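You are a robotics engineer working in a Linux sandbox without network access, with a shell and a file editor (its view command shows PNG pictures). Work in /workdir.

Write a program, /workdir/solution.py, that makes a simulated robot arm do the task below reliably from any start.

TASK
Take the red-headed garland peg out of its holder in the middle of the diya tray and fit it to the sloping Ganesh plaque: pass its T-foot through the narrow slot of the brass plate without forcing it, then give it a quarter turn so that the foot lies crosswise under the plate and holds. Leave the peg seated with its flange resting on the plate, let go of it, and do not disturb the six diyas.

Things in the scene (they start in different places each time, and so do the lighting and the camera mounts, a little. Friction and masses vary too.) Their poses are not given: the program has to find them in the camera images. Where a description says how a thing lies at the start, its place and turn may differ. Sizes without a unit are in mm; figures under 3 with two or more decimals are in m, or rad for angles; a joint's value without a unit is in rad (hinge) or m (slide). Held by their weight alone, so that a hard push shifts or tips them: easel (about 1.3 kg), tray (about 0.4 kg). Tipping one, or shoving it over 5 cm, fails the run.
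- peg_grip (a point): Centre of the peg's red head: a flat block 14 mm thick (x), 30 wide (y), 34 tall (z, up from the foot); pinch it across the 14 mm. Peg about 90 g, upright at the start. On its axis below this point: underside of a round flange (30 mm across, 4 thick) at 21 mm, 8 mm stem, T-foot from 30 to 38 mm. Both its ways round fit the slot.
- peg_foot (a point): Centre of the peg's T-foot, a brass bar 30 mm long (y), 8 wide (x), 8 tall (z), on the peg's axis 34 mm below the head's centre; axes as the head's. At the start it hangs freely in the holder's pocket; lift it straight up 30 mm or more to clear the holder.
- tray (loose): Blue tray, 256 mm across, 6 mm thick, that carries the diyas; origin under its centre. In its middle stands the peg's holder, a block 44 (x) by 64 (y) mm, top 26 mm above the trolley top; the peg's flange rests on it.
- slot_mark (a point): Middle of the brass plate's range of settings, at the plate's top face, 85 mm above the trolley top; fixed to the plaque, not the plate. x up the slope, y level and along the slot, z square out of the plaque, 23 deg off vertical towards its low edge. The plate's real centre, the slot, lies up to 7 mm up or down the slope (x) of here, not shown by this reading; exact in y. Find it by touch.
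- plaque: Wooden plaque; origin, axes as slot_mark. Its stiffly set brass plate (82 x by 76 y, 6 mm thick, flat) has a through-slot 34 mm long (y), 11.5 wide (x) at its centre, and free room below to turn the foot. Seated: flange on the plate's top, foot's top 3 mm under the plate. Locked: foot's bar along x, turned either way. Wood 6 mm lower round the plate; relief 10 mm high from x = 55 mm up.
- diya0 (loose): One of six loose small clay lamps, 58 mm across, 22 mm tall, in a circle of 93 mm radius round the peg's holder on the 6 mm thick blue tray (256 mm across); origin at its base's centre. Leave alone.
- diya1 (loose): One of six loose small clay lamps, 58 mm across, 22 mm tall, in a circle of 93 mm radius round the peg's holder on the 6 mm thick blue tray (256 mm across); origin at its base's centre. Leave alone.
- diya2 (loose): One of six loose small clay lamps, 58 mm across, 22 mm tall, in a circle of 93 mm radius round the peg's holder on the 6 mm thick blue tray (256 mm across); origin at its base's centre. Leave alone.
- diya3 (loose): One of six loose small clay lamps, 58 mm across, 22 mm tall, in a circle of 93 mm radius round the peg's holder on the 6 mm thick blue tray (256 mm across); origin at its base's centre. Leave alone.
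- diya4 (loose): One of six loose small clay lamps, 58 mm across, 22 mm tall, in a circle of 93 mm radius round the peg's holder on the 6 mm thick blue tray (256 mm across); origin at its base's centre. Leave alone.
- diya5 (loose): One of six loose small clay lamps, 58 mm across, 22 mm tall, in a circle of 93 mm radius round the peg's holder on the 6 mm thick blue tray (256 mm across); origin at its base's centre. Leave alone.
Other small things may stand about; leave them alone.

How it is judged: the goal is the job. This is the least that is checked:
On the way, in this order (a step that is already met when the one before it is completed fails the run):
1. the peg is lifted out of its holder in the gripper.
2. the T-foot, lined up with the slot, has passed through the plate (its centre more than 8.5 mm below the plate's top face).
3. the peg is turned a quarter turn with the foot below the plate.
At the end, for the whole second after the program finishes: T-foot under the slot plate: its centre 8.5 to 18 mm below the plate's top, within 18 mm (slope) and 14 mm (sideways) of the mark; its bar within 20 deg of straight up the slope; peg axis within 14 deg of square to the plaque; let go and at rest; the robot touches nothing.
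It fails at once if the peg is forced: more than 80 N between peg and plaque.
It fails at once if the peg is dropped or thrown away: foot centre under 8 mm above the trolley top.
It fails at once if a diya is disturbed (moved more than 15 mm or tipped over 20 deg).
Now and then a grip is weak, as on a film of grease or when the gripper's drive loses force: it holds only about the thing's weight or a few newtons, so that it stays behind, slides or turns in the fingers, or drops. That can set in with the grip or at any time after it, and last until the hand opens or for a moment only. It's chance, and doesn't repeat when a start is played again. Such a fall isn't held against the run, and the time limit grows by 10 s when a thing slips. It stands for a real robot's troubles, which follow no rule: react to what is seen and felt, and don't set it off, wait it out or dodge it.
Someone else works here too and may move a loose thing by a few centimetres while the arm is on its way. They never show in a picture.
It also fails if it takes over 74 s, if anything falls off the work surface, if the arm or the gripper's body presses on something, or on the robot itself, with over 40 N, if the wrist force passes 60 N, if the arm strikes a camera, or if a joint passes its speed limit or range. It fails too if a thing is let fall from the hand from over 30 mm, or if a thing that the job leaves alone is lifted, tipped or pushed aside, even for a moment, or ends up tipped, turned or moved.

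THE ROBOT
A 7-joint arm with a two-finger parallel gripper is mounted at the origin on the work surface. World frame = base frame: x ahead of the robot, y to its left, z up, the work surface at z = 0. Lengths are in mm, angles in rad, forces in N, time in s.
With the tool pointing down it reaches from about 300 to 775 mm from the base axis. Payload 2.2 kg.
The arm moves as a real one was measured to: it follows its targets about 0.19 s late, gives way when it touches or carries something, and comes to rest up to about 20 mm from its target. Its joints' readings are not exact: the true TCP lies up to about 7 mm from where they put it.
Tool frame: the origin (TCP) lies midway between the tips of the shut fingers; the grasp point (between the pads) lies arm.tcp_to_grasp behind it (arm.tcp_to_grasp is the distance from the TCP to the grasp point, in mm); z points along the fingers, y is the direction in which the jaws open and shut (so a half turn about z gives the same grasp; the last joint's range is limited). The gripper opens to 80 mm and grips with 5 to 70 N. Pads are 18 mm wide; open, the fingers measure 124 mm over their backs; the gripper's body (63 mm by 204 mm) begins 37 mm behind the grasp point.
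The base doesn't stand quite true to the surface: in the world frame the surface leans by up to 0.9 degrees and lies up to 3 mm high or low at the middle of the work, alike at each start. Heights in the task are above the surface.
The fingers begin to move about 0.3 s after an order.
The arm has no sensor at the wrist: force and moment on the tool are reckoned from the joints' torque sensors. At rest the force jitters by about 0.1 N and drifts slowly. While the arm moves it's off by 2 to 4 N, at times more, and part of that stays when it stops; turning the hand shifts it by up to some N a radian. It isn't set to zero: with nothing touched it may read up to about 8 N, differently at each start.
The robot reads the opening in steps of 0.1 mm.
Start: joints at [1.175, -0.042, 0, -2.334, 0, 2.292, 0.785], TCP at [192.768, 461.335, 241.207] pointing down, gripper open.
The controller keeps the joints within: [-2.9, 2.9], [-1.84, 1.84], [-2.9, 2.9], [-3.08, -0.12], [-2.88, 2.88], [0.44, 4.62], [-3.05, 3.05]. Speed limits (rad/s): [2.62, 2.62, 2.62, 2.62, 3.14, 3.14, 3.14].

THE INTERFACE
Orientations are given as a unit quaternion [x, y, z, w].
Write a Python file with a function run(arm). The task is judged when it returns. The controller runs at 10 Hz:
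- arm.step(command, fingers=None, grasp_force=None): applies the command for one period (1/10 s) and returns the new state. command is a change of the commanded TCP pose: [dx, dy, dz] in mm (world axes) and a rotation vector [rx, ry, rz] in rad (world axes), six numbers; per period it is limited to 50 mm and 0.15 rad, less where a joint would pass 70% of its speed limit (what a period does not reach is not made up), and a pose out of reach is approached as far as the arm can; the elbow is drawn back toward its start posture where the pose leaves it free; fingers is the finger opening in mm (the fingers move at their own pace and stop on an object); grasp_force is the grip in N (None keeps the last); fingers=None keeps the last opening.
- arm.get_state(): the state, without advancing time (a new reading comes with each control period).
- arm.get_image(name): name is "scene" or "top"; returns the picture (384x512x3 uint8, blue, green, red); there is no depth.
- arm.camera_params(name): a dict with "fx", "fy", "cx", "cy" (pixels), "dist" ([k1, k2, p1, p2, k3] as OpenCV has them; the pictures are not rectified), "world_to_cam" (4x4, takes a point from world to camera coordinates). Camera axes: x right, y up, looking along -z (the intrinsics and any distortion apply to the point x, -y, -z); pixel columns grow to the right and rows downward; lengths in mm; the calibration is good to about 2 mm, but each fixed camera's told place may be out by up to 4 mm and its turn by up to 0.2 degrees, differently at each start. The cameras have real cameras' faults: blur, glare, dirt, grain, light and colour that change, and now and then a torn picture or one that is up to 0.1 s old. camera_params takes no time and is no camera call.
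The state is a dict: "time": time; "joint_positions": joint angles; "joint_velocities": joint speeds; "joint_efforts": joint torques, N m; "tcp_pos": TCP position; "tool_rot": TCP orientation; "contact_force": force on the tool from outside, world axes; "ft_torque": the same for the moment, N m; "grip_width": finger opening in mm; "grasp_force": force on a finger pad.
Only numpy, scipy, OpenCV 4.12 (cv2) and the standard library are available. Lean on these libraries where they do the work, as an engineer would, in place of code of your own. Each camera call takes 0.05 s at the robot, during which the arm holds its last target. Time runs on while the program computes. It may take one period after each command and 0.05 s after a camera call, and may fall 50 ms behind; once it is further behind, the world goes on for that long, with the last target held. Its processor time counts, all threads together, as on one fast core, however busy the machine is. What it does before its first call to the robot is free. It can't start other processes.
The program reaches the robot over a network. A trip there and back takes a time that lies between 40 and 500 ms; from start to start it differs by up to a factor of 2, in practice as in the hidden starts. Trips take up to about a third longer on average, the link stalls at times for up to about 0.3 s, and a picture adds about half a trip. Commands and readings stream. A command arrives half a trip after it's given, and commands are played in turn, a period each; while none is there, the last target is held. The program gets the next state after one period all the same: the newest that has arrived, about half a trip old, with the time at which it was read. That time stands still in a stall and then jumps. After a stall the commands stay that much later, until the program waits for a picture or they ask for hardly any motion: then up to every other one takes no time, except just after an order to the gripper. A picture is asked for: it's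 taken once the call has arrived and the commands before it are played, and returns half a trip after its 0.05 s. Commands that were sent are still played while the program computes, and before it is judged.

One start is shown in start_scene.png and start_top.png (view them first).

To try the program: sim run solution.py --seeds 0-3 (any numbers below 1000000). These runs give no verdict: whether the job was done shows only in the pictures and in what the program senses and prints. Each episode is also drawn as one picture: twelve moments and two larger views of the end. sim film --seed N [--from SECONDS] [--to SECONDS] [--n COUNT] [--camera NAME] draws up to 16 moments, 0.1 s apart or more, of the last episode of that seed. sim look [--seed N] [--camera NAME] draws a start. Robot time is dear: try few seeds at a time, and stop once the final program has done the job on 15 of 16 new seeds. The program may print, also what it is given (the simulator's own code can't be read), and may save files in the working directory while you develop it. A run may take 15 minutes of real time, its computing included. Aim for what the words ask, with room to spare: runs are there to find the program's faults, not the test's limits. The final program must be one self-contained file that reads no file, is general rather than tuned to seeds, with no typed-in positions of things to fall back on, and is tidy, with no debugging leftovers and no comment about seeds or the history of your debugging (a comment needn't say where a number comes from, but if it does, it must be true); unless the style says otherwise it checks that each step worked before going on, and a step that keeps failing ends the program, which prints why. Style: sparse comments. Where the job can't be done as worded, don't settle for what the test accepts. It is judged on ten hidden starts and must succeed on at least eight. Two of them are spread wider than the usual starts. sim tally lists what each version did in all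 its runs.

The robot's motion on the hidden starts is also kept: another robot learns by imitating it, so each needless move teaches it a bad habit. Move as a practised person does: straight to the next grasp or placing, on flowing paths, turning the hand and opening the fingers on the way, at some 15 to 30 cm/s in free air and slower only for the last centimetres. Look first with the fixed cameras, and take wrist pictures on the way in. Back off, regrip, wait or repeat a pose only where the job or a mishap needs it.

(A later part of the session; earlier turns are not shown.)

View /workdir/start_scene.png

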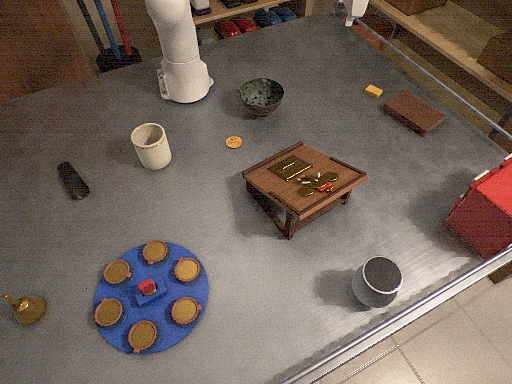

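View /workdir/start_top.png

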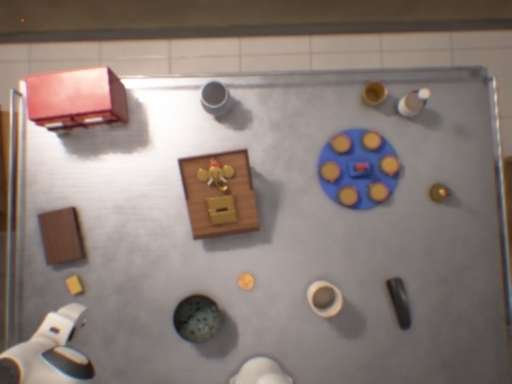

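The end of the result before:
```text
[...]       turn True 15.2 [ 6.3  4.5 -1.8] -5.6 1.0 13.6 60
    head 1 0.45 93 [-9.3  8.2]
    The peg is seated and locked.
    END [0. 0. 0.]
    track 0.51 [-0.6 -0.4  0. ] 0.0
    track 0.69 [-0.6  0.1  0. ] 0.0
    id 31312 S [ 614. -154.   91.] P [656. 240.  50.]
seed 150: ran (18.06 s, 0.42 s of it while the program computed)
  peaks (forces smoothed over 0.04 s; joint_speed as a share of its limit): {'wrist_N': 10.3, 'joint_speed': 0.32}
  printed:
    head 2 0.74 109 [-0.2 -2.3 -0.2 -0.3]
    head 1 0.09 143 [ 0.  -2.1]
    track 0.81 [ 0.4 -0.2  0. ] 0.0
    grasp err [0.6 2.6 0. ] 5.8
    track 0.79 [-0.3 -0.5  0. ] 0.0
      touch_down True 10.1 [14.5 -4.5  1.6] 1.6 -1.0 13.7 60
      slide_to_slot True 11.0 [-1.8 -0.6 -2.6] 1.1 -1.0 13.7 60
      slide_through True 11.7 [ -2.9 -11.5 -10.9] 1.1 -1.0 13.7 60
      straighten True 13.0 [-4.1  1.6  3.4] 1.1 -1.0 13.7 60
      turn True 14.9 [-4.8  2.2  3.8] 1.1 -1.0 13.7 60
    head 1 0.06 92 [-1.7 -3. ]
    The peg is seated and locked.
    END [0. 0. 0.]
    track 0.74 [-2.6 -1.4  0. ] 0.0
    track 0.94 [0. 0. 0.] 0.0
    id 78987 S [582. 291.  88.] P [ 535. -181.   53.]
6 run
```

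```bash
cd /workdir; python3 - <<'E'
import pickle,glob,numpy as np
for f in sorted(glob.glob('data/r*.pkl')):
    d=pickle.load(open(f,'rb'));L=d['log']
    if not L:continue
    V=np.abs([l['joint_velocities'] for l in L])/([2.62]*4+[3.14]*3);i,j=np.unravel_index(V.argmax(),V.shape);Q=np.array([l['joint_positions'] for l in L])
    print(f[5:],d['S'][:2].round(),d['P'][:2].round(),V.max().round(2),'j',j+1,L[i]['tag'],round(L[i]['time'],1),'q4',Q[:,3].min().round(1),Q[:,3].max().round(1),'q6',Q[:,5].max().round(2),'q7',abs(Q[:,6]).max().round(1))
E
```

```text
r10213.pkl [701. 133.] [ 496. -116.] 0.34 j 7 turn 14.0 q4 -2.7 -1.9 q6 3.05 q7 1.3
r15324.pkl [ 543. -115.] [474. 239.] 0.64 j 1 ighten 21.7 q4 -2.6 -2.3 q6 3.24 q7 0.8
r1565.pkl [590. 271.] [ 693. -110.] 0.34 j 7 lift 8.2 q4 -2.5 -1.5 q6 3.19 q7 1.1
r1757.pkl [ 661. -202.] [544.  48.] 0.39 j 7 app 2.0 q4 -2.5 -1.9 q6 3.09 q7 1.3
r26132.pkl [ 634. -123.] [683. 222.] 0.4 j 4 app 10.7 q4 -2.8 -1.4 q6 3.16 q7 1.4
r31312.pkl [ 614. -154.] [656. 240.] 0.42 j 7 app 1.6 q4 -2.3 -1.6 q6 3.11 q7 1.1
r32742.pkl [586. 255.] [ 657. -260.] 0.42 j 7 lift 15.8 q4 -2.6 -1.5 q6 3.22 q7 1.7
r36802.pkl [675.  66.] [ 590. -201.] 0.33 j 7 app 2.8 q4 -2.6 -1.9 q6 3.06 q7 1.5
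r44487.pkl [646. 257.] [ 575. -280.] 0.35 j 7 turn 14.9 q4 -2.7 -1.8 q6 3.08 q7 1.2
r45814.pkl [ 600. -338.] [666. 177.] 0.41 j 7 app 1.7 q4 -2.3 -1.6 q6 3.1 q7 1.4
r50772.pkl [655. 138.] [ 661. -213.] 0.48 j 7 app 20.6 q4 -2.8 -1.6 q6 3.14 q7 1.4
r54986.pkl [ 547. -244.] [561. 189.] 0.48 j 7 app 1.6 q4 -2.7 -2.0 q6 3.26 q7 1.6
r55481.pkl [623.  69.] [ 546. -199.] 0.37 j 7 lift 7.5 q4 -2.7 -2.1 q6 3.09 q7 1.3
r56522.pkl [ 571. -197.] [511. 309.] 0.44 j 1 ighten 11.1 q4 -2.5 -2.0 q6 3.15 q7 0.9
r61580.pkl [ 646. -142.] [646. 292.] 0.46 j 7 app 1.6 q4 -2.3 -1.5 q6 3.14 q7 1.4
r61957.pkl [ 523. -323.] [618. 219.] 0.36 j 1 ighten 12.9 q4 -2.4 -1.8 q6 3.22 q7 1.5
r62378.pkl [ 559. -281.] [658. 158.] 0.41 j 1 ighten 13.1 q4 -2.4 -1.7 q6 3.13 q7 1.0
r65594.pkl [573. 230.] [ 589. -212.] 0.41 j 1 ighten 12.9 q4 -2.6 -1.9 q6 3.13 q7 1.4
r72015.pkl [657. 165.] [ 533. -279.] 0.32 j 7 turn 15.4 q4 -2.7 -2.0 q6 3.07 q7 1.3
r75489.pkl [ 641. -204.] [682. 162.] 0.31 j 7 turn 15.4 q4 -2.3 -1.5 q6 3.02 q7 0.8
r77766.pkl [ 648. -262.] [612. 299.] 0.39 j 7 app 1.6 q4 -2.3 -1.6 q6 3.01 q7 1.1
r78987.pkl [582. 291.] [ 535. -181.] 0.32 j 7 turn 14.2 q4 -2.7 -2.1 q6 3.18 q7 1.5
r8084.pkl [484. 297.] [ 619. -196.] 0.66 j 5 lift 8.4 q4 -2.6 -1.8 q6 3.27 q7 1.0
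r94325.pkl [ 576. -123.] [645. 312.] 0.44 j 1 ighten 13.1 q4 -2.4 -1.5 q6 3.17 q7 0.8
r97366.pkl [546. 146.] [ 570. -335.] 0.5 j 1 ighten 14.1 q4 -2.7 -1.7 q6 3.32 q7 1.4
```

```bash
cd /workdir && wc -l vision.py motion.py task.py dbg.py && cat motion.py task.py
```

```bash
cd /workdir && cat vision.py dbg.py ed.py
```

```text
  313 vision.py
  150 motion.py
  421 task.py
   39 dbg.py
  923 total


# ---------------------------------------------------------------- arm

DT = 0.1
LINKS = [(0, 333, 0), (0, 0, -1), (0, 316, 1), (82.5, 0, 1), (-82.5, 384, -1), (0, 0, 1), (88, 0, 1)]
STICTION = np.array([0.005, 0.009, 0.005, 0.012, 0.004, 0.013, 0.008])
COMPLIANCE = np.array([1, 1, 1, 1, 2, 2, 2]) / 210e3
MAX_TRIM = np.array([10.0] * 3 + [0.03] * 3)
METRIC = np.array([1e-3] * 3 + [0.3] * 3)
NO_DIRECTION = np.zeros((3, 0))
PEG_TO_TOOL = np.array([[0.0, 1, 0], [1, 0, 0], [0, 0, -1]])
HAND_BOXES = [((-18, 18), (-45, 45), (-50, 30)), ((-38, 38), (-108, 108), (-135, -42)),
              ((-65, 65), (-65, 65), (-340, -115))]
GRIP_FORCE = 60.0
OPENING = 56.0
LEAN = np.radians(16)


def jacobian(joints, tcp):
    R, p, columns = np.eye(3), np.zeros(3), []
    for (a, d, twist), angle in zip(LINKS, joints):
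        p = p + a * R[:, 0]
        R = R @ rot("XZ", [twist * np.pi / 2, angle])
        p = p + d * R[:, 2]
        columns.append(np.r_[np.cross(R[:, 2], tcp - p), R[:, 2]])
    return np.array(columns).T


def turn_between(start, end):
    return Rotation.from_matrix(end @ start.T).as_rotvec()


def turned(R, rotvec):
    return (Rotation.from_rotvec(rotvec) * Rotation.from_matrix(R)).as_matrix()


def difference(start, end):
    return np.r_[end[0] - start[0], turn_between(start[1], end[1])]


def ease(u):
    u = np.clip(u, 0, 1)
    return u * u * (3 - 2 * u)


class Hand:
    """Makes the tool follow a goal pose in spite of the joints' stiction."""

    def __init__(self, arm):
        self.arm = arm
        self.forces = deque(maxlen=5)
        self.read(arm.get_state())
        self.sent = (self.pos, self.R)
        self.goals = deque([self.sent] * 4, maxlen=4)
        self.preload = np.zeros(7)
        self.trim = np.zeros(6)
        self.watch = None

    @property
    def goal(self):
        return self.goals[-1]

    def read(self, state):
        self.state = state
        self.time = state["time"]
        self.pos = np.array(state["tcp_pos"])
        self.R = Rotation.from_quat(state["tool_rot"]).as_matrix()
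        self.width = state["grip_width"]
        self.squeeze = state["grasp_force"]
        self.forces.append(np.array(state["contact_force"]))

    def look(self, name):
        view = View(self.arm, name)
        self.read(self.arm.get_state())
        for box in HAND_BOXES:
            view.hide(self.pos + np.array(list(itertools.product(*box))) @ self.R.T)
        return view

    @contextmanager
    def watching(self, check):
        """Calls check after every period."""
        outer, self.watch = self.watch, check
        try:
            yield
        finally:
            self.watch = outer

    def shift_goal(self, shift):
        """Moves the goal without treating that as a motion to follow."""
        self.goals.extend([(self.goal[0] + shift, self.goal[1])] * 4)

    def step(self, pos, R, load=np.zeros(3), free=None, **gripper):
        """One period towards a pose while pressing with the force load.

        In contact, free holds as columns the directions in which errors may still be corrected.
        """
        J = jacobian(self.state["joint_positions"], self.pos)
        inverse = np.linalg.pinv(J * METRIC[:, None], rcond=0.02) * METRIC
        elbow_drift = (np.eye(7) - inverse @ J) @ self.state["joint_velocities"] * DT
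        self.preload += 1.5 * (inverse @ difference(self.goal, (pos, R)) + elbow_drift)
        # The arm runs late, so it is compared with an earlier goal.
        error = difference((self.pos, self.R), self.goals[2])
        if free is None:
            slow = np.exp(-(np.linalg.norm(difference(self.goals[0], (pos, R)) * METRIC) / 0.025) ** 2)
        else:
            error, slow = np.r_[free @ free.T @ error[:3], 0, 0, 0], 1
        self.preload = (self.preload + 0.25 * inverse @ error).clip(-STICTION, STICTION)
        self.trim = ((0.9 + 0.1 * slow) * self.trim + 0.12 * slow * error).clip(-MAX_TRIM, MAX_TRIM)
        offset = J @ (self.preload + COMPLIANCE * (load @ J[:3])) + self.trim
        target = (pos + offset[:3], turned(R, offset[3:]))
        self.read(self.arm.step(difference(self.sent, target), **gripper))
        self.sent = target
        self.goals.append((pos, R))
        if self.watch:
            self.watch()

    def travel(self, points, R, speed=280.0, start_speed=20.0, end_speed=15.0, accel=600.0,
               turning=(0.0, 0.9), **gripper):
        """Follows a smooth curve shaped by points, turning to R over the given share of the way."""
        start, R0 = self.goal
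        control = np.array([start, *points])
        degree = min(2, len(points))
        knots = np.r_[[0] * degree, np.linspace(0, 1, len(control) - degree + 1), [1] * degree]
        curve = BSpline(knots, control, degree)(np.linspace(0, 1, 300))
        ds = np.linalg.norm(np.diff(curve, axis=0), axis=1) + 1e-6
        s = np.r_[0, ds.cumsum()]
        rotvec = turn_between(R0, R)
        share = ease((s / s[-1] - turning[0]) / (turning[1] - turning[0]))
        left = s[-1] - s[1:]
        v = np.minimum.reduce([np.sqrt(start_speed ** 2 + 2 * accel * s[1:]), np.sqrt(end_speed ** 2 + 900 * left),
                               end_speed + left / 0.3]).clip(max=speed)
        t = np.r_[0, np.maximum(ds / v, np.diff(share) * np.linalg.norm(rotvec) / 1.1).cumsum()]
        for now in np.linspace(0, t[-1], int(np.ceil(t[-1] / DT)) + 1)[1:]:
            pos = np.array([np.interp(now, t, c) for c in curve.T])
            self.step(pos, turned(R0, rotvec * np.interp(now, t, share)), **gripper)
            gripper = {}

    def hold_until(self, done, patience, load=np.zeros(3), free=NO_DIRECTION, **gripper):
        for _ in range(round(patience / DT)):
            self.step(*self.goal, load, free, **gripper)
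            gripper = {}
            if done():
                return True
        return False

    def near_goal(self, tolerance):
        return np.linalg.norm(self.pos - self.goal[0]) < tolerance


# ---------------------------------------------------------------- task

# Where the foot's low end comes down: up the slope from the slot as seen, and along it.
SEARCH_STARTS = [(12, 4), (23, 10), (23, -3), (17, 4)]
GLIDE = 0.8  # Travel down the slope per unit of descent, so that touching flows into sliding.


def as_felt(point):
    """Where the arm's readings put a point given above the trolley top; calibrated by touch."""
    return point + [3.0, -3.0, 4.8 - 0.0065 * point[1]]


def level_direction(start, end):
    d = (end - start) * [1, 1, 0]
    return d / max(np.linalg.norm(d), 1e-6)


def same_place(a, b):
    change = difference(a, b)
    return np.linalg.norm(change[:3]) < 3 and abs(change[5]) < 0.06


class Fitting:
    """Finds the slot by touch with the leaning foot's low end. Works in the plaque's frame."""

    def __init__(self, hand, slot, axes, start):
        self.hand, self.slot, self.axes = hand, as_felt(slot), axes
        self.side = -1.0 if slot @ axes[:, 1] > 0 else 1.0
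        self.point = np.array([0, 15 * self.side, hand.arm.tcp_to_grasp - 38])
        self.attitude = rot("X", -self.side * LEAN)
        self.aim = np.array(start) * [1, self.side, 1.0]
        self.trail = deque(maxlen=8)
        self.zero = np.zeros(3)
        self.load = 1.0
        self.plate = 0.0

    def tool_pose(self):
        return (self.slot + self.axes @ (self.aim - self.attitude @ self.point),
                self.axes @ self.attitude @ PEG_TO_TOOL)

    def where(self):
        return (self.hand.pos + self.hand.R @ PEG_TO_TOOL @ self.point - self.slot) @ self.axes

    def force(self):
        return (np.mean(list(self.hand.forces)[-2:], 0) - self.zero) @ self.axes

    def support(self):
        return self.force()[2]

    def moved(self, periods):
        """Motion over the last fresh readings; NaN until there are enough of them."""
        return self.trail[-1] - self.trail[-1 - periods] if len(self.trail) > periods else np.full(3, np.nan)

    def reset_aim(self, axis, value):
        self.hand.shift_goal((value - self.aim[axis]) * self.axes[:, axis])
        self.aim[axis] = value

    def step(self, free, load=(0, 0, 0)):
        before = self.hand.time
        self.hand.step(*self.tool_pose(), self.axes @ load, self.axes[:, list(free)])
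        if self.hand.time > before + DT / 2:
            self.trail.append(self.where())

    def press(self, least=-3.0, most=5.0, free=(), drag=(0, 0)):
        """Keeps only a light force on the plate, since the easel slides easily."""
        support = self.support() if self.where()[2] < self.aim[2] + 1 else 0
        self.load = np.clip(self.load + (0.25 if support < 4 else 0.12) * (4 - support), least, most)
        self.aim[2] = min(self.aim[2], self.where()[2])
        self.step(free, (*drag, -self.load))

    def touch_down(self):
        for i in range(45):
            if i < 4:
                self.zero = np.mean(list(self.hand.forces)[-4:], 0)
            self.aim[2] = max(self.aim[2] - 1.6, self.where()[2] - 10)
            if self.where()[2] > -4:
                self.aim[0] -= 1.6 * GLIDE
            self.step(free=(0, 1))
            behind = self.where()[2] - self.aim[2]
            felt = self.moved(2)[2] > -1.8 and behind > 2 and self.support() > 2
            if felt or (self.moved(4)[2] > -1 and behind > 8):
                self.plate = self.where()[2]
                self.reset_aim(2, self.plate)
                return True
            if self.where()[2] < -32:
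                break
        return False

    def slide_to_slot(self):
        """Down the slope, where friction cancels the push on the easel, until the foot's end dips."""
        for _ in range(60):
            self.aim[0] = max(self.aim[0] - 1.3, self.where()[0] - 25)
            self.press(free=(1,), drag=(-1, 0))
            x, _, z = self.where()
            caught = self.moved(3)[0] > -1.5 and (self.force()[0] > max(6, self.support()) or x - self.aim[0] > 24)
            if caught:
                self.plate = max(self.plate, 0)  # The foot may have come down inside the slot.
            if caught or z < self.plate - 1.3:
                self.reset_aim(0, x - 0.5)
                return True
            if x < -18:
                break
            self.plate += np.clip(z - self.plate, -0.06, 0.06)
        return False

    def slide_through(self):
        """Along the slot until the foot's high end falls in too."""
        self.aim[1] = start = self.where()[1]
        for _ in range(36):
            if abs(self.aim[1] - start) < 34 and abs(self.aim[1] - self.where()[1]) < 14:
                self.aim[1] += 1.5 * self.side
            self.press(least=0, most=4, drag=(0.25 * self.load, 0.7 * self.side))
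            if self.where()[2] < self.plate - 10.5:
                return True
        return False

    def straighten(self):
        """Squares the peg up about the flange's underside, which must end at the plate's level."""
        self.reset_aim(0, self.where()[0] + 0.5)
        self.reset_aim(1, self.where()[1])
        middle = self.aim[1] - 12.5 * self.side
        shift = np.array([0, -self.point[1], 17])
        self.point = self.point + shift
        self.aim += self.attitude @ shift
        self.trail.clear()
        self.load, start = 3.0, self.aim[1]
        for i in range(1, 35):
            self.attitude = rot("X", -self.side * LEAN * (1 - ease(i / 12)))
            self.aim[1] = start + (middle - start) * ease(i / 8)
            self.press(least=1, most=3.5 if i < 14 else 5, free=(0, 1))
            resting = abs(self.moved(2)[2]) < 0.5 and (self.support() > 2 or i > 20)
            if i > 12 and resting and self.where()[2] < self.plate + 5.5:
                return True
        return False

    def adopt_seated(self, angle):
        """Starts from a peg that already stands in the slot, turned by angle."""
        self.point = np.array([0, 0, self.hand.arm.tcp_to_grasp - 21])
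        self.attitude = rot("Z", angle)
        self.aim = self.where()

    def turn(self, start, end):
        periods, along = round(4 + 9 * abs(end - start)), self.aim[1]
        for i in range(1, periods + 16):
            self.attitude = rot("Z", start + (end - start) * ease(i / periods))
            self.aim[1] = along * (1 - 0.6 * ease(i / periods))
            self.press(least=2.5, most=2.5, free=(1,))  # The force reading drifts as the hand turns.
            if i >= periods and abs(turn_between(self.hand.R, self.hand.goal[1]) @ self.axes[:, 2]) < 0.08:
                return True
        return False

    def withdraw(self):
        """Lifts the peg off the plate, working it along the slot if the foot is hooked."""
        self.reset_aim(0, self.where()[0] + 1)
        self.reset_aim(1, self.where()[1])
        clear, hooked = self.where()[2] + 24, 0
        for _ in range(70):
            pulling = self.support() < -7
            if pulling or hooked:
                hooked += 1
                self.aim[1] += np.clip(8 * np.sin(hooked / 5) + self.point[1] - self.aim[1], -2, 2)
            self.aim[2] = min(self.aim[2] + (-1 if pulling else 3), self.where()[2] + 25)
            self.step(free=(0, 1))
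            if self.where()[2] > clear:
                return
        raise Failure("the peg is stuck in the slot")


class Job:
    def __init__(self, arm):
        self.hand = Hand(arm)
        self.reference = None
        self.plaque = self.plaque_seen = self.peg = self.peg_seen = None
        self.gripped_at = self.last_held = None
        self.weak_periods = 0

    def perform(self):
        for _ in range(4):
            in_slot = self.survey()
            try:
                if not in_slot:
                    self.fit_from_holder()
                elif not is_locked(in_slot):
                    self.finish_turn(*in_slot)
                return
            except Mishap as mishap:
                print(f"Looking again: {mishap}.")
                self.clear_view()
        raise Failure("the peg could not be fitted in four attempts")

    # Seeing

    def survey(self):
        """Locates plaque and peg; returns the peg's pose if it already stands in the slot."""
        for _ in range(4):
            views = self.hand.look("top"), self.hand.look("scene")
            self.reference = views[1]
            self.plaque = self.plaque_seen = find_plaque(*views)
            self.peg = self.peg_seen = find_peg_in_holder(*views)
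            if self.plaque:
                note(S=as_felt(self.plaque[0]), A=self.plaque[1], tag='app', **({'P': as_felt(self.peg[0])} if self.peg else {}))
                in_slot = None if self.peg else find_peg_in_slot(views, *self.plaque)
                if self.peg or in_slot:
                    return in_slot
        raise Failure("the peg is neither in its holder nor in the slot" if self.plaque else "no plaque in sight")

    def follow(self, seen, current, drop, middle, half):
        """A thing's new pose if someone has moved it and two pictures agree on that, else None."""
        previous = None
        for _ in range(4):
            found = track(self.reference, self.hand.look("scene"), seen[0] - drop * UP, seen[1], middle, half)
            if found:
                pose = found[0] + drop * UP, rot("Z", found[1]) @ seen[1]
                if same_place(pose, current):
                    return None
                if previous and same_place(pose, previous):
                    return pose
                previous = pose
        return None

    def follow_tray(self):
        moved = self.follow(self.peg_seen, self.peg, drop=25, middle=0, half=132)
        self.peg = moved or self.peg
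        return bool(moved)

    def follow_plaque(self):
        self.plaque = self.follow(self.plaque_seen, self.plaque, drop=3, middle=44, half=152) or self.plaque

    def clear_view(self):
        hand = self.hand
        note(tag='clear')
        pos = hand.goal[0]
        aside = np.r_[340 * level_direction(np.zeros(3), pos)[:2], 280]
        out = pos - 70 * hand.goal[1][:, 2]
        hand.hold_until(lambda: hand.width > 20 or hand.width < 8, 1.0, fingers=OPENING)
        hand.travel([out, np.r_[out[:2], 280], aside], PEG_TO_TOOL, turning=(0.2, 0.9))

    # Gripping

    def grasp_pose(self, head, axes):
        return as_felt(head) - self.hand.arm.tcp_to_grasp * axes[:, 2], axes @ PEG_TO_TOOL

    def holds_firmly(self):
        return 12 < self.hand.width < 15.5 and self.hand.squeeze > GRIP_FORCE / 3

    def close(self):
        hand = self.hand
        hand.hold_until(lambda: self.holds_firmly() or hand.width < 8, 1.6, fingers=0, grasp_force=GRIP_FORCE)
        self.gripped_at, self.last_held, self.weak_periods = (hand.pos, hand.goal[1]), hand.pos, 0
        return self.holds_firmly()

    def open(self, width, **options):
        enough = min(width - 4, max(self.hand.width, 14) + 6)
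        if not self.hand.hold_until(lambda: self.hand.width > enough, 2.0, fingers=width, **options):
            raise Failure("the gripper does not open")

    def regrip(self):
        print("Weak grip: gripping again.")
        for _ in range(2):
            self.open(36)
            if self.close():
                return
        raise Mishap("the fingers get no hold on the head")

    def close_in(self, pos, R):
        """The last centimetres to a grasp pose, and the grip."""
        hand = self.hand
        note(tag='down')
        zero = np.mean(hand.forces, 0)

        def check_way():
            if hand.squeeze > 3.5 or (zero - hand.forces[-1]) @ R[:, 2] > 10:
                hand.shift_goal(hand.pos - 5 * R[:, 2] - hand.goal[0])
                raise Mishap("a finger met something on the way down")

        with hand.watching(check_way):
            hand.travel([pos - 3 * R[:, 2]], R, start_speed=50, speed=80)
            if not hand.near_goal(6):
                hand.hold_until(lambda: hand.near_goal(6), 1.0, free=R[:, :2])
        note(tag='grip')
        if not self.close():
            if not 12 < hand.width < 20:
                self.open(OPENING)
                raise Mishap("the fingers missed the head")
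            self.regrip()
        note(tr=print('grasp err', ((hand.pos - pos) @ R).round(1), round(hand.time, 1)))

    def check_held(self):
        if self.hand.width < 8:
            raise Mishap("the peg slipped out of the fingers")
        self.last_held = self.hand.pos

    def check_firm(self):
        self.check_held()
        self.weak_periods = 0 if self.hand.squeeze > GRIP_FORCE / 5 else self.weak_periods + 1
        if self.weak_periods >= (1 if self.at_holder(15) else 5):
            raise WeakGrip

    def at_holder(self, within):
        return np.linalg.norm(self.last_held - self.gripped_at[0]) < within

    def put_back(self):
        """Sets the peg down in its holder, where the fingers can open safely."""
        hand = self.hand
        note(tag='back')
        pos, R = self.gripped_at
        if not self.at_holder(15):
            here = hand.goal[0]
            far = np.linalg.norm((here - pos)[:2]) > 60
            over = [np.r_[here[:2], max(here[2], 200)], pos + 160 * UP] if far else []
            hand.travel([*over, pos + 60 * UP, pos + 28 * UP], R, speed=200, accel=300, turning=(0.1, 0.8))
            hand.hold_until(lambda: hand.near_goal(2.5), 1.0, free=None)
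        hand.travel([pos + 3 * UP], R, speed=30)
        for i in range(40):
            if hand.pos[2] < pos[2] + 5:
                return
            hand.step(pos + np.clip(i - 4, 0, 7) * np.array([np.cos(i / 2.5), np.sin(i / 2.5), 0]), R, free=NO_DIRECTION)
        if not self.holds_firmly():
            raise Failure("the grip is weak and the peg does not go back into its holder")

    # The job's steps

    def fit_from_holder(self):
        hand = self.hand
        pos, R = self.grasp_pose(*self.peg)
        back = level_direction(pos, hand.pos) * min(200, np.linalg.norm((pos - hand.pos)[:2]) / 2)
        self.pick([pos + 190 * UP + back, pos + 170 * UP])
        for _ in range(4):
            try:
                fitting = self.carry_and_insert()
            except Mishap:
                if not self.at_holder(38):
                    raise
                print("The peg stayed behind: picking it again.")
                self.open(OPENING)
                self.pick([])
                continue
            if fitting:
                return self.lock(fitting, 0, np.copysign(np.pi / 2, hand.state["joint_positions"][6]))
        raise Failure("the grip on the peg keeps failing")

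    def pick(self, way):
        pos, R = self.grasp_pose(*self.peg)
        self.hand.travel([*way, pos + 50 * UP], R, end_speed=70, turning=(0, 0.85), fingers=OPENING)
        if self.follow_tray():
            pos, R = self.grasp_pose(*self.peg)
            self.hand.travel([pos + 50 * UP, pos + 36 * UP], R, end_speed=25)
        self.close_in(pos, R)

    def carry_and_insert(self):
        """Returns the fitting once the peg is seated, or None after a fresh grip in the holder."""
        try:
            with self.hand.watching(self.check_firm):
                self.carry()
                return self.seek_slot()
        except WeakGrip:
            with self.hand.watching(self.check_held):
                self.put_back()
            if self.hand.pos[2] < self.gripped_at[0][2] + 6:
                self.regrip()
            return None

    def carry(self):
        note(tag='lift')
        pos = self.hand.goal[0]
        over, R = Fitting(self.hand, *self.plaque, (22, 4, 34)).tool_pose()
        self.hand.travel([pos + 30 * UP, pos + 160 * UP, over + 60 * self.plaque[1][:, 2], over], R,
                         accel=350, end_speed=50, turning=(0.12, 0.88))

    def seek_slot(self):
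        for x, y in SEARCH_STARTS:
            self.follow_plaque()
            fitting = Fitting(self.hand, *self.plaque, (x + 9 * GLIDE, y, 9))
            note(f=fitting, S=fitting.slot, A=fitting.axes, tag='near')
            near, R = fitting.tool_pose()
            self.hand.travel([near + fitting.axes @ [6, 0, 18], near + fitting.axes @ [5 * GLIDE, 0, 5], near], R,
                             speed=100, start_speed=40, end_speed=21)
            if fitting.touch_down() and fitting.slide_to_slot():
                with self.hand.watching(self.check_held):
                    if fitting.slide_through() and fitting.straighten():
                        return fitting
            print("The foot did not go in.")
            fitting.withdraw()
        raise Failure("the slot could not be found by touch")

    def lock(self, fitting, start, end):
        hand, normal = self.hand, fitting.axes[:, 2]
        if not self.holds_firmly():
            self.regrip()
        turned_fully = fitting.turn(start, end)
        if hand.width > 15.5:  # The peg has lagged behind the jaws; a fresh grip squares it up.
            self.regrip()
        note(tag='open')
        self.open(44, load=-2 * normal)
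        hand.travel([hand.goal[0] + 90 * normal], hand.goal[1], end_speed=40)
        if not (turned_fully and is_locked(find_peg_in_slot([hand.look("scene")], *self.plaque))):
            raise Mishap("the peg does not look locked")

    def finish_turn(self, head, angle):
        axes = self.plaque[1]
        pos, R = self.grasp_pose(head + 3 * axes[:, 2], axes @ rot("Z", angle))
        self.hand.travel([pos + 130 * axes[:, 2], pos + 45 * axes[:, 2]], R, end_speed=40, fingers=OPENING)
        self.close_in(pos, R)
        fitting = Fitting(self.hand, *self.plaque, (0, 0, 0))
        fitting.adopt_seated(angle)
        end = np.copysign(np.pi / 2, angle)
        if abs(self.hand.state["joint_positions"][6] - (end - angle)) > 2.7:
            end = -end
        self.lock(fitting, angle, end)


def is_locked(in_slot):
    return in_slot is not None and abs(in_slot[1]) > np.radians(58)


def run(arm):
    try:
        Job(arm).perform()
        print("The peg is seated and locked.")
    except Failure as failure:
        print(f"Stopped: {failure}.")
```

```text
"""Takes the garland peg from its holder and locks it in the plaque's slot. Units: mm, rad, N, s."""
import itertools
from collections import deque
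from contextlib import contextmanager

import cv2
import numpy as np
from scipy.interpolate import BSpline
from scipy.optimize import least_squares
from scipy.spatial.transform import Rotation
from scipy.special import expit

cv2.setNumThreads(1)

UP = np.array([0.0, 0.0, 1.0])
SLOPE = np.radians(23)
SLOT_HEIGHT = 85.0
TRAY_RADIUS = 128.0
TRAY_TOP = 6.0
HOLDER_TOP = 26.0
HEAD_HEIGHT = 47.0
HEAD = np.array(list(itertools.product((-6.3, 6.3), (-14.2, 14.2), (-16.2, 16.2))))  # Less its rounded edges.


class Failure(Exception):
    """The job cannot go on."""


class Mishap(Exception):
    """The peg is no longer where it should be and has to be looked for."""


class WeakGrip(Exception):
    """The peg is still between the fingers, but they have lost their force."""


def rot(axes, angles):
    return Rotation.from_euler(axes, angles).as_matrix()


def half_turn_range(angle):
    return (angle + np.pi / 2) % np.pi - np.pi / 2


def plaque_axes(yaw):
    return rot("ZY", [yaw, -SLOPE])


# ---------------------------------------------------------------- vision

class View:
    """One white-balanced picture with its camera model."""

    def __init__(self, arm, name):
        p = arm.camera_params(name)
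        self.K = np.array([[p["fx"], 0, p["cx"]], [0, p["fy"], p["cy"]], [0, 0, 1]])
        self.dist = np.asarray(p["dist"], float)
        T = np.diag([1.0, -1, -1, 1]) @ np.asarray(p["world_to_cam"])
        self.R, self.t = T[:3, :3], T[:3, 3]
        self.rvec = cv2.Rodrigues(self.R)[0]
        self.eye = -self.R.T @ self.t
        self.blur = 0.9 if name == "top" else 0.5
        image = arm.get_image(name).astype(np.float32)
        grey = np.median(image[96:-64:4, 96:-96:4].reshape(-1, 3), axis=0) + 1
        b, g, r = (c * float(grey.mean() / m) + 8 for c, m in zip(cv2.split(image), grey))
        self.light = b + g + r
        self.warm = (r - b) / self.light
        self.yellow = (2 * g - r - b) / self.light
        self.brass = self.yellow + 0.08 * ((image[..., 1] - 230) / 15).clip(0, 1)  # Glare turns brass white.
        self.red = (r - g - 1.5 * np.maximum(g - b, 0)) / self.light
        self.colour = np.dstack([self.warm.clip(-0.1, 0.15), 1.5 * self.yellow.clip(-0.1, 0.1)])
        self.visible = np.ones_like(self.light)

    def hide(self, corners):
        outline = cv2.convexHull(self.project(corners).clip(-2000, 2000).round().astype(np.int32))
        cv2.fillConvexPoly(self.visible, outline, 0)

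    def project(self, points):
        points = np.asarray(points, float).reshape(-1, 3)
        return cv2.projectPoints(points, self.rvec, self.t, self.K, self.dist)[0][:, 0]

    def ray(self, pixel):
        xy = cv2.undistortPoints(np.array([[pixel]], float), self.K, self.dist)[0, 0]
        d = self.R.T @ np.r_[xy, 1]
        return d / np.linalg.norm(d)

    def at_height(self, pixel, z):
        d = self.ray(pixel)
        return self.eye + d * (z - self.eye[2]) / d[2]

    def rectify(self, feature, origin, axes, xs, ys):
        """Resamples a feature on a plane's grid: columns along its x, rows along its y."""
        corner = origin + axes @ [xs[0], ys[0], 0]
        H = np.c_[self.R @ axes[:, :2] * (xs[1] - xs[0]), self.R @ corner + self.t]
        maps = cv2.initUndistortRectifyMap(self.K, self.dist, np.linalg.inv(H), np.eye(3),
                                           (len(xs), len(ys)), cv2.CV_32FC1)
        return cv2.remap(feature, *maps, cv2.INTER_LINEAR, borderMode=cv2.BORDER_REPLICATE)


def span(half, step):
    return np.arange(-half, half + step / 2, step)


def rectangle(x, y, half_x, half_y, soft=1.5):
    return expit((half_x - abs(x)) / soft) * expit((half_y - abs(y)) / soft)


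def disc(x, y, radius, soft=1.5):
    return expit((radius - np.hypot(x, y)) / soft)


def match(image, template, contrast=0.0):
    """Normalised correlation, marked down where the image varies by less than contrast."""
    scores = cv2.matchTemplate(image, template.astype(np.float32), cv2.TM_CCOEFF_NORMED)
    if contrast:
        mean, square = (cv2.blur(x, template.shape, anchor=(0, 0)) for x in (image, image ** 2))
        spread = np.sqrt((square - mean ** 2).clip(0))[:scores.shape[0], :scores.shape[1]]
        scores *= np.minimum(spread / contrast, 1)
    return scores


def peak(scores, step):
    """Best score and its offset from the middle of the score map."""
    _, best, _, where = cv2.minMaxLoc(scores)
    return best, np.r_[(np.array(where) - (np.array(scores.shape[::-1]) - 1) / 2) * step, 0]


def work_map(view, feature, z, step):
    middle = np.array([560.0, 0, z])
    return middle, view.rectify(feature, middle, np.eye(3), span(420, step), span(660, step))


def find_plaque_roughly(top):
    step = 6
    middle, brass = work_map(top, top.brass.clip(-0.08, 0.1), SLOT_HEIGHT + 20, step)
    _, warm = work_map(top, top.warm.clip(0, 0.06), SLOT_HEIGHT + 20, step)
    gx, gy = np.meshgrid(span(114, step), span(114, step))
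    rim = len(gx) // 2
    wooden = cv2.blur(warm, (25, 25))[rim:-rim, rim:-rim] / 0.06
    found = []
    for yaw in np.radians(np.arange(-180, 180, 10)):
        x = (gx * np.cos(yaw) + gy * np.sin(yaw)) / np.cos(SLOPE) + 50
        y = gy * np.cos(yaw) - gx * np.sin(yaw)
        plate = rectangle(x, y, 42, 42, 3)
        face = np.maximum(disc(x - 112, abs(y) - 36, 18, 3), disc(x - 106, y, 21, 3))
        trunk, crown = rectangle(x - 70, y + 6, 16, 7, 3), rectangle(x - 136, y, 9, 17, 3)
        score, offset = peak(match(brass, plate + face + trunk - crown, 0.015) * wooden, step)
        found.append((score, yaw, middle + offset - 50 * plaque_axes(yaw)[:, 0]))
    return max(found, key=lambda f: f[0])


def edge_skew(view, centre, yaw):
    """Angle by which the plaque's straight edges miss the axes of the given yaw."""
    patch = view.rectify(np.log(view.light), centre, plaque_axes(yaw), span(144, 2) + 44, span(114, 2))
    patch = cv2.GaussianBlur(patch, (0, 0), 1.5)
    gradient = cv2.Scharr(patch, -1, 1, 0) + 1j * cv2.Scharr(patch, -1, 0, 1)
    x, y = np.meshgrid(span(144, 2) + 44, span(114, 2))
    relief = (x > 50) & (x < 156) & (abs(y) < 64)
    skew = np.angle(gradient ** 4) / 4
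    weight = abs(gradient) ** 1.5 * np.exp(-(skew / 0.2) ** 2) * ~relief
    return float((weight * skew).sum() / weight.sum())


def find_slot(view, centre, yaw):
    axes, step, reach = plaque_axes(yaw), 0.5, 20
    x, y = np.meshgrid(span(52, step), span(52, step))
    wide = span(52 + reach, step)
    brass = view.rectify(view.brass.clip(-0.1, 0.15), centre - 2 * axes[:, 2], axes, wide, wide)
    radius = np.hypot(*np.meshgrid(wide, wide))
    middle = radius < 26
    red = view.rectify(view.red, centre - 2 * axes[:, 2], axes, wide, wide)
    # Paints over the slot, and over the peg if it stands there.
    brass[middle | (red > 0.07) & (radius < 45)] = np.percentile(brass[middle], 70)
    plate = match(brass, rectangle(x, y, 42, 42))
    x, y = np.meshgrid(span(24, step), span(28, step))
    slot = match(view.rectify(view.light, centre, axes, span(24 + reach, step), span(28 + reach, step)),
                 -rectangle(x, y, 5.75, 17))
    score, offset = peak(0.7 * plate + 0.4 * slot * max(slot.max(), 0) ** 2, step)
    return score, view.at_height(view.project(centre + axes @ offset)[0], SLOT_HEIGHT)


def find_plaque(top, scene):
    """The slot's centre and the plaque's axes, or None."""
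    _, yaw, centre = find_plaque_roughly(top)
    for _ in range(6):
        yaw += 1.2 * edge_skew(top, centre, yaw)
    score, centre = find_slot(top, centre, yaw)
    if score < 0.45:
        return None
    score, second = find_slot(scene, centre, yaw)
    return (centre + second) / 2 if score > 0.35 else centre, plaque_axes(yaw)


def fit_head(views, pose_of, guess):
    """Fits the red head's outline in the views; pose_of(parameters, view index) gives centre and axes."""
    patches = []
    for i, view in enumerate(views):
        u, v = view.project(pose_of(guess, i)[0])[0].round()
        red = cv2.getRectSubPix(view.red, (33, 33), (u, v))
        red = cv2.GaussianBlur(red, (0, 0), 0.6) - max(np.median(red), 0)
        full = max(np.sort(red, axis=None)[-20], 0.045)
        pixels = np.stack(np.meshgrid(span(16, 1) + u, span(16, 1) + v), -1).reshape(-1, 2)
        patches.append((pixels, ((red.ravel() / full - 0.1) / 0.65).clip(0, 1)))

    def residual(q):
        out = []
        for i, (view, (pixels, seen)) in enumerate(zip(views, patches)):
            centre, axes = pose_of(q, i)
            out.append(expit(inside(view.project(centre + HEAD @ axes.T), pixels) / view.blur * 1.5) - seen)
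        return np.concatenate(out)

    fit = least_squares(residual, guess, x_scale="jac", max_nfev=12, ftol=1e-3)
    return 2 * fit.cost / max(sum((seen ** 2).sum() for _, seen in patches), 1), fit.x


def inside(corners, pixels):
    """Depth of pixels inside the convex outline of corners."""
    hull = corners[cv2.convexHull(corners.astype(np.float32), returnPoints=False)[:, 0]]
    normals = (np.roll(hull, -1, 0) - hull) @ [[0, 1], [-1, 0]]
    normals /= np.linalg.norm(normals, axis=1)[:, None]
    return (pixels @ normals.T - (hull * normals).sum(1)).min(1)


def find_tray(top):
    step = 4
    middle, blue = work_map(top, (-top.warm).clip(0, 0.15), TRAY_TOP, step)
    x, y = np.meshgrid(span(148, step), span(148, step))
    template = disc(x, y, TRAY_RADIUS) - 0.5 * (disc(x, y, 118) - disc(x, y, 68))
    score, offset = peak(match(blue, template, contrast=0.03), step)
    return score, middle + offset


def fit_standing_head(views, centre, axes):
    """Fits a head standing near centre on the plane of axes; returns its centre and turn, or None."""
    starts = []
    for view in views:
        red = view.rectify(view.red, centre, axes, span(28, 1), span(28, 1))
        red = (red - np.median(red)).clip(0, 0.2)
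        starts.extend(peak(cv2.GaussianBlur(red, (0, 0), 8, borderType=cv2.BORDER_CONSTANT), 1)[1][:2])

    # Each camera gets its own position, since their calibrations disagree by some millimetres.
    def pose_of(q, i):
        return centre + axes[:, :2] @ q[2 * i:2 * i + 2], axes @ rot("Z", q[-1])

    fits = [fit_head(views, pose_of, np.r_[starts, angle]) for angle in (-0.5, 0.5, 1.57)]
    misfit, q = min(fits, key=lambda fit: fit[0])
    note(head=(len(views), round(misfit, 2), round(np.degrees(q[-1])), q[:-1].round(1)))
    if misfit > 0.55:
        return None
    return centre + axes[:, :2] @ q[:-1].reshape(-1, 2).mean(0), half_turn_range(q[-1])


def find_head(views, centre, axes):
    """Uses all views together, or a single one where glare has washed out the other."""
    choices = [views] + ([[view] for view in views] if len(views) > 1 else [])
    return next(filter(None, (fit_standing_head(some, centre, axes) for some in choices)), None)


def holder_yaw(scene, head, rough):
    """Refines the peg's yaw from the edges of its holder's top face."""
    origin, step = np.r_[head[:2], HOLDER_TOP], 1
    x, y = np.meshgrid(span(25, step), span(35, step))
    long_sides = rectangle(abs(x) - 21.5, y, 1.2, 30, 0.5).astype(np.float32)
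    short_sides = rectangle(x, abs(y) - 31.5, 20, 1.2, 0.5).astype(np.float32)
    shade, found = np.log(scene.light), []
    for yaw in rough + np.radians(span(24, 2)):
        patch = scene.rectify(shade, origin, rot("Z", yaw), span(37, step), span(47, step))
        score = 0
        for sides, order, along in ((long_sides, (1, 0), (1, 25)), (short_sides, (0, 1), (25, 1))):
            edges = np.sqrt(abs(cv2.blur(cv2.Sobel(patch, -1, *order), along)))
            score = score + cv2.matchTemplate(edges, sides, cv2.TM_CCORR)
        found.append((score.max() * (1 - 0.3 * (yaw - rough) ** 2), yaw))
    return half_turn_range(max(found)[1])


def find_peg_in_holder(top, scene):
    """The head's centre and the peg's axes, or None."""
    score, tray = find_tray(top)
    head = score > 0.25 and find_head([top, scene], np.r_[tray[:2], HEAD_HEIGHT], np.eye(3))
    return (head[0], rot("Z", holder_yaw(scene, *head))) if head else None


def find_peg_in_slot(views, slot, axes):
    """The head's centre and the peg's turn from the slot's direction, or None."""
    return find_head(views, slot + 21 * axes[:, 2], axes)


def track(before, after, centre, axes, middle, half):
    """Follows a thing that may have slid on the trolley between two views; returns its centre and turn.

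    The patch compared lies in the plane of axes, middle up its x axis from the centre.
    """
    def texture(view, origin, frame, size, step):
        grid = span(size, step) + middle, span(size, step)
        colour = view.rectify(view.colour, origin, frame, *grid)
        seen = view.rectify(view.visible, origin, frame, *grid)[..., None]
        fine, coarse = (cv2.GaussianBlur(colour * seen, (0, 0), sigma / step)
                        / (cv2.GaussianBlur(seen, (0, 0), sigma / step)[..., None] + 1e-3) for sigma in (3, 10))
        return (fine - coarse) * seen

    moved, turn = centre, 0.0
    for step, reach, turns in ((4, 80, span(28, 4)), (2, 8, span(3, 1))):
        old = texture(before, centre, axes, half, step)
        old *= disc(*np.meshgrid(span(half, step), span(half, step)), half)[..., None].astype(np.float32)
        found = []
        for angle in turn + np.radians(turns):
            frame = rot("Z", angle) @ axes
            scores = cv2.matchTemplate(texture(after, moved, frame, half + reach, step), old, cv2.TM_CCORR_NORMED)
            score, offset = peak(cv2.resize(scores, None, fx=5, fy=5, interpolation=cv2.INTER_CUBIC), step / 5)
            found.append((score, after.at_height(after.project(moved + frame @ offset)[0], centre[2]), angle))
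        score, moved, turn = max(found, key=lambda f: f[0])
    note(tr=print('track', round(score, 2), (moved - centre).round(1), np.degrees(turn).round(1)))
    return (moved, turn) if score > 0.3 else None

import pickle as _pk
_D={'S':np.zeros(3),'P':np.zeros(3),'log':[],'tag':'','imgs':[]}
def note(**k):
    _D.update(k)
    if 'head' in k: print('head',*k['head'])
_step=Hand.step
def _s(self,*a,**k):
    try: _step(self,*a,**k)
    finally:
        f=_D.get('f')
        _D['log'].append(dict(self.state,gp=self.goal[0],gR=self.goal[1],cp=self.sent[0],tag=_D['tag'],w=f.where() if f else None,depth=f.load if f else 0,trim=self.trim.copy(),pre=self.preload/STICTION))
Hand.step=_s
_J=[];_ji=Job.__init__
Job.__init__=lambda s,a:(_J.append(s),_ji(s,a))[1]
_run=run
def run(arm):
    try:
        _run(arm)
        j=_J[0];v=j.hand.look('scene');print('END',(j.plaque[0]-j.plaque_seen[0]).round(1));track(j.reference,v,j.plaque_seen[0]-3*UP,j.plaque_seen[1],44,152)
        if j.peg: track(j.reference,v,j.peg_seen[0]-25*UP,j.peg_seen[1],0,132)
    finally:
        print('id',int(abs(arm.camera_params('top')['world_to_cam'][0][3])*1e4)%100000,'S',_D['S'].round(),'P',_D['P'].round())
        _pk.dump({k:v for k,v in _D.items() if k not in('f','hand')},open(f"/workdir/data/r{int(abs(arm.camera_params('top')['world_to_cam'][0][3])*1e4)%100000}.pkl",'wb'))
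_vi=View.__init__
class _Rec:
    def __init__(s,arm): s.a=arm
    def camera_params(s,n): return s.a.camera_params(n)
    def get_image(s,n):
        im=s.a.get_image(n);_D['imgs'].append((n,im,s.a.camera_params(n),s.a.get_state(),_D['tag']));return im
View.__init__=lambda s,arm,n:_vi(s,_Rec(arm),n)
def _wrap(n):
    g=getattr(Fitting,n)
    def w(f,*a):
        note(tag=n[-6:],f=f);r=g(f,*a)
        print(' ',n,r,round(f.hand.time,1),f.where().round(1),round(f.plate,1),f.side,round(f.hand.width,1),round(f.hand.squeeze));return r
    setattr(Fitting,n,w)
for _n in('touch_down','slide_to_slot','slide_through','straighten','turn','withdraw'):_wrap(_n)
np.set_printoptions(legacy='1.25')
def edit(f,*pairs):
    s=open(f).read()
    for a,b in pairs:
        assert a in s,a
        s=s.replace(a,b)
    open(f,'w').write(s)
```

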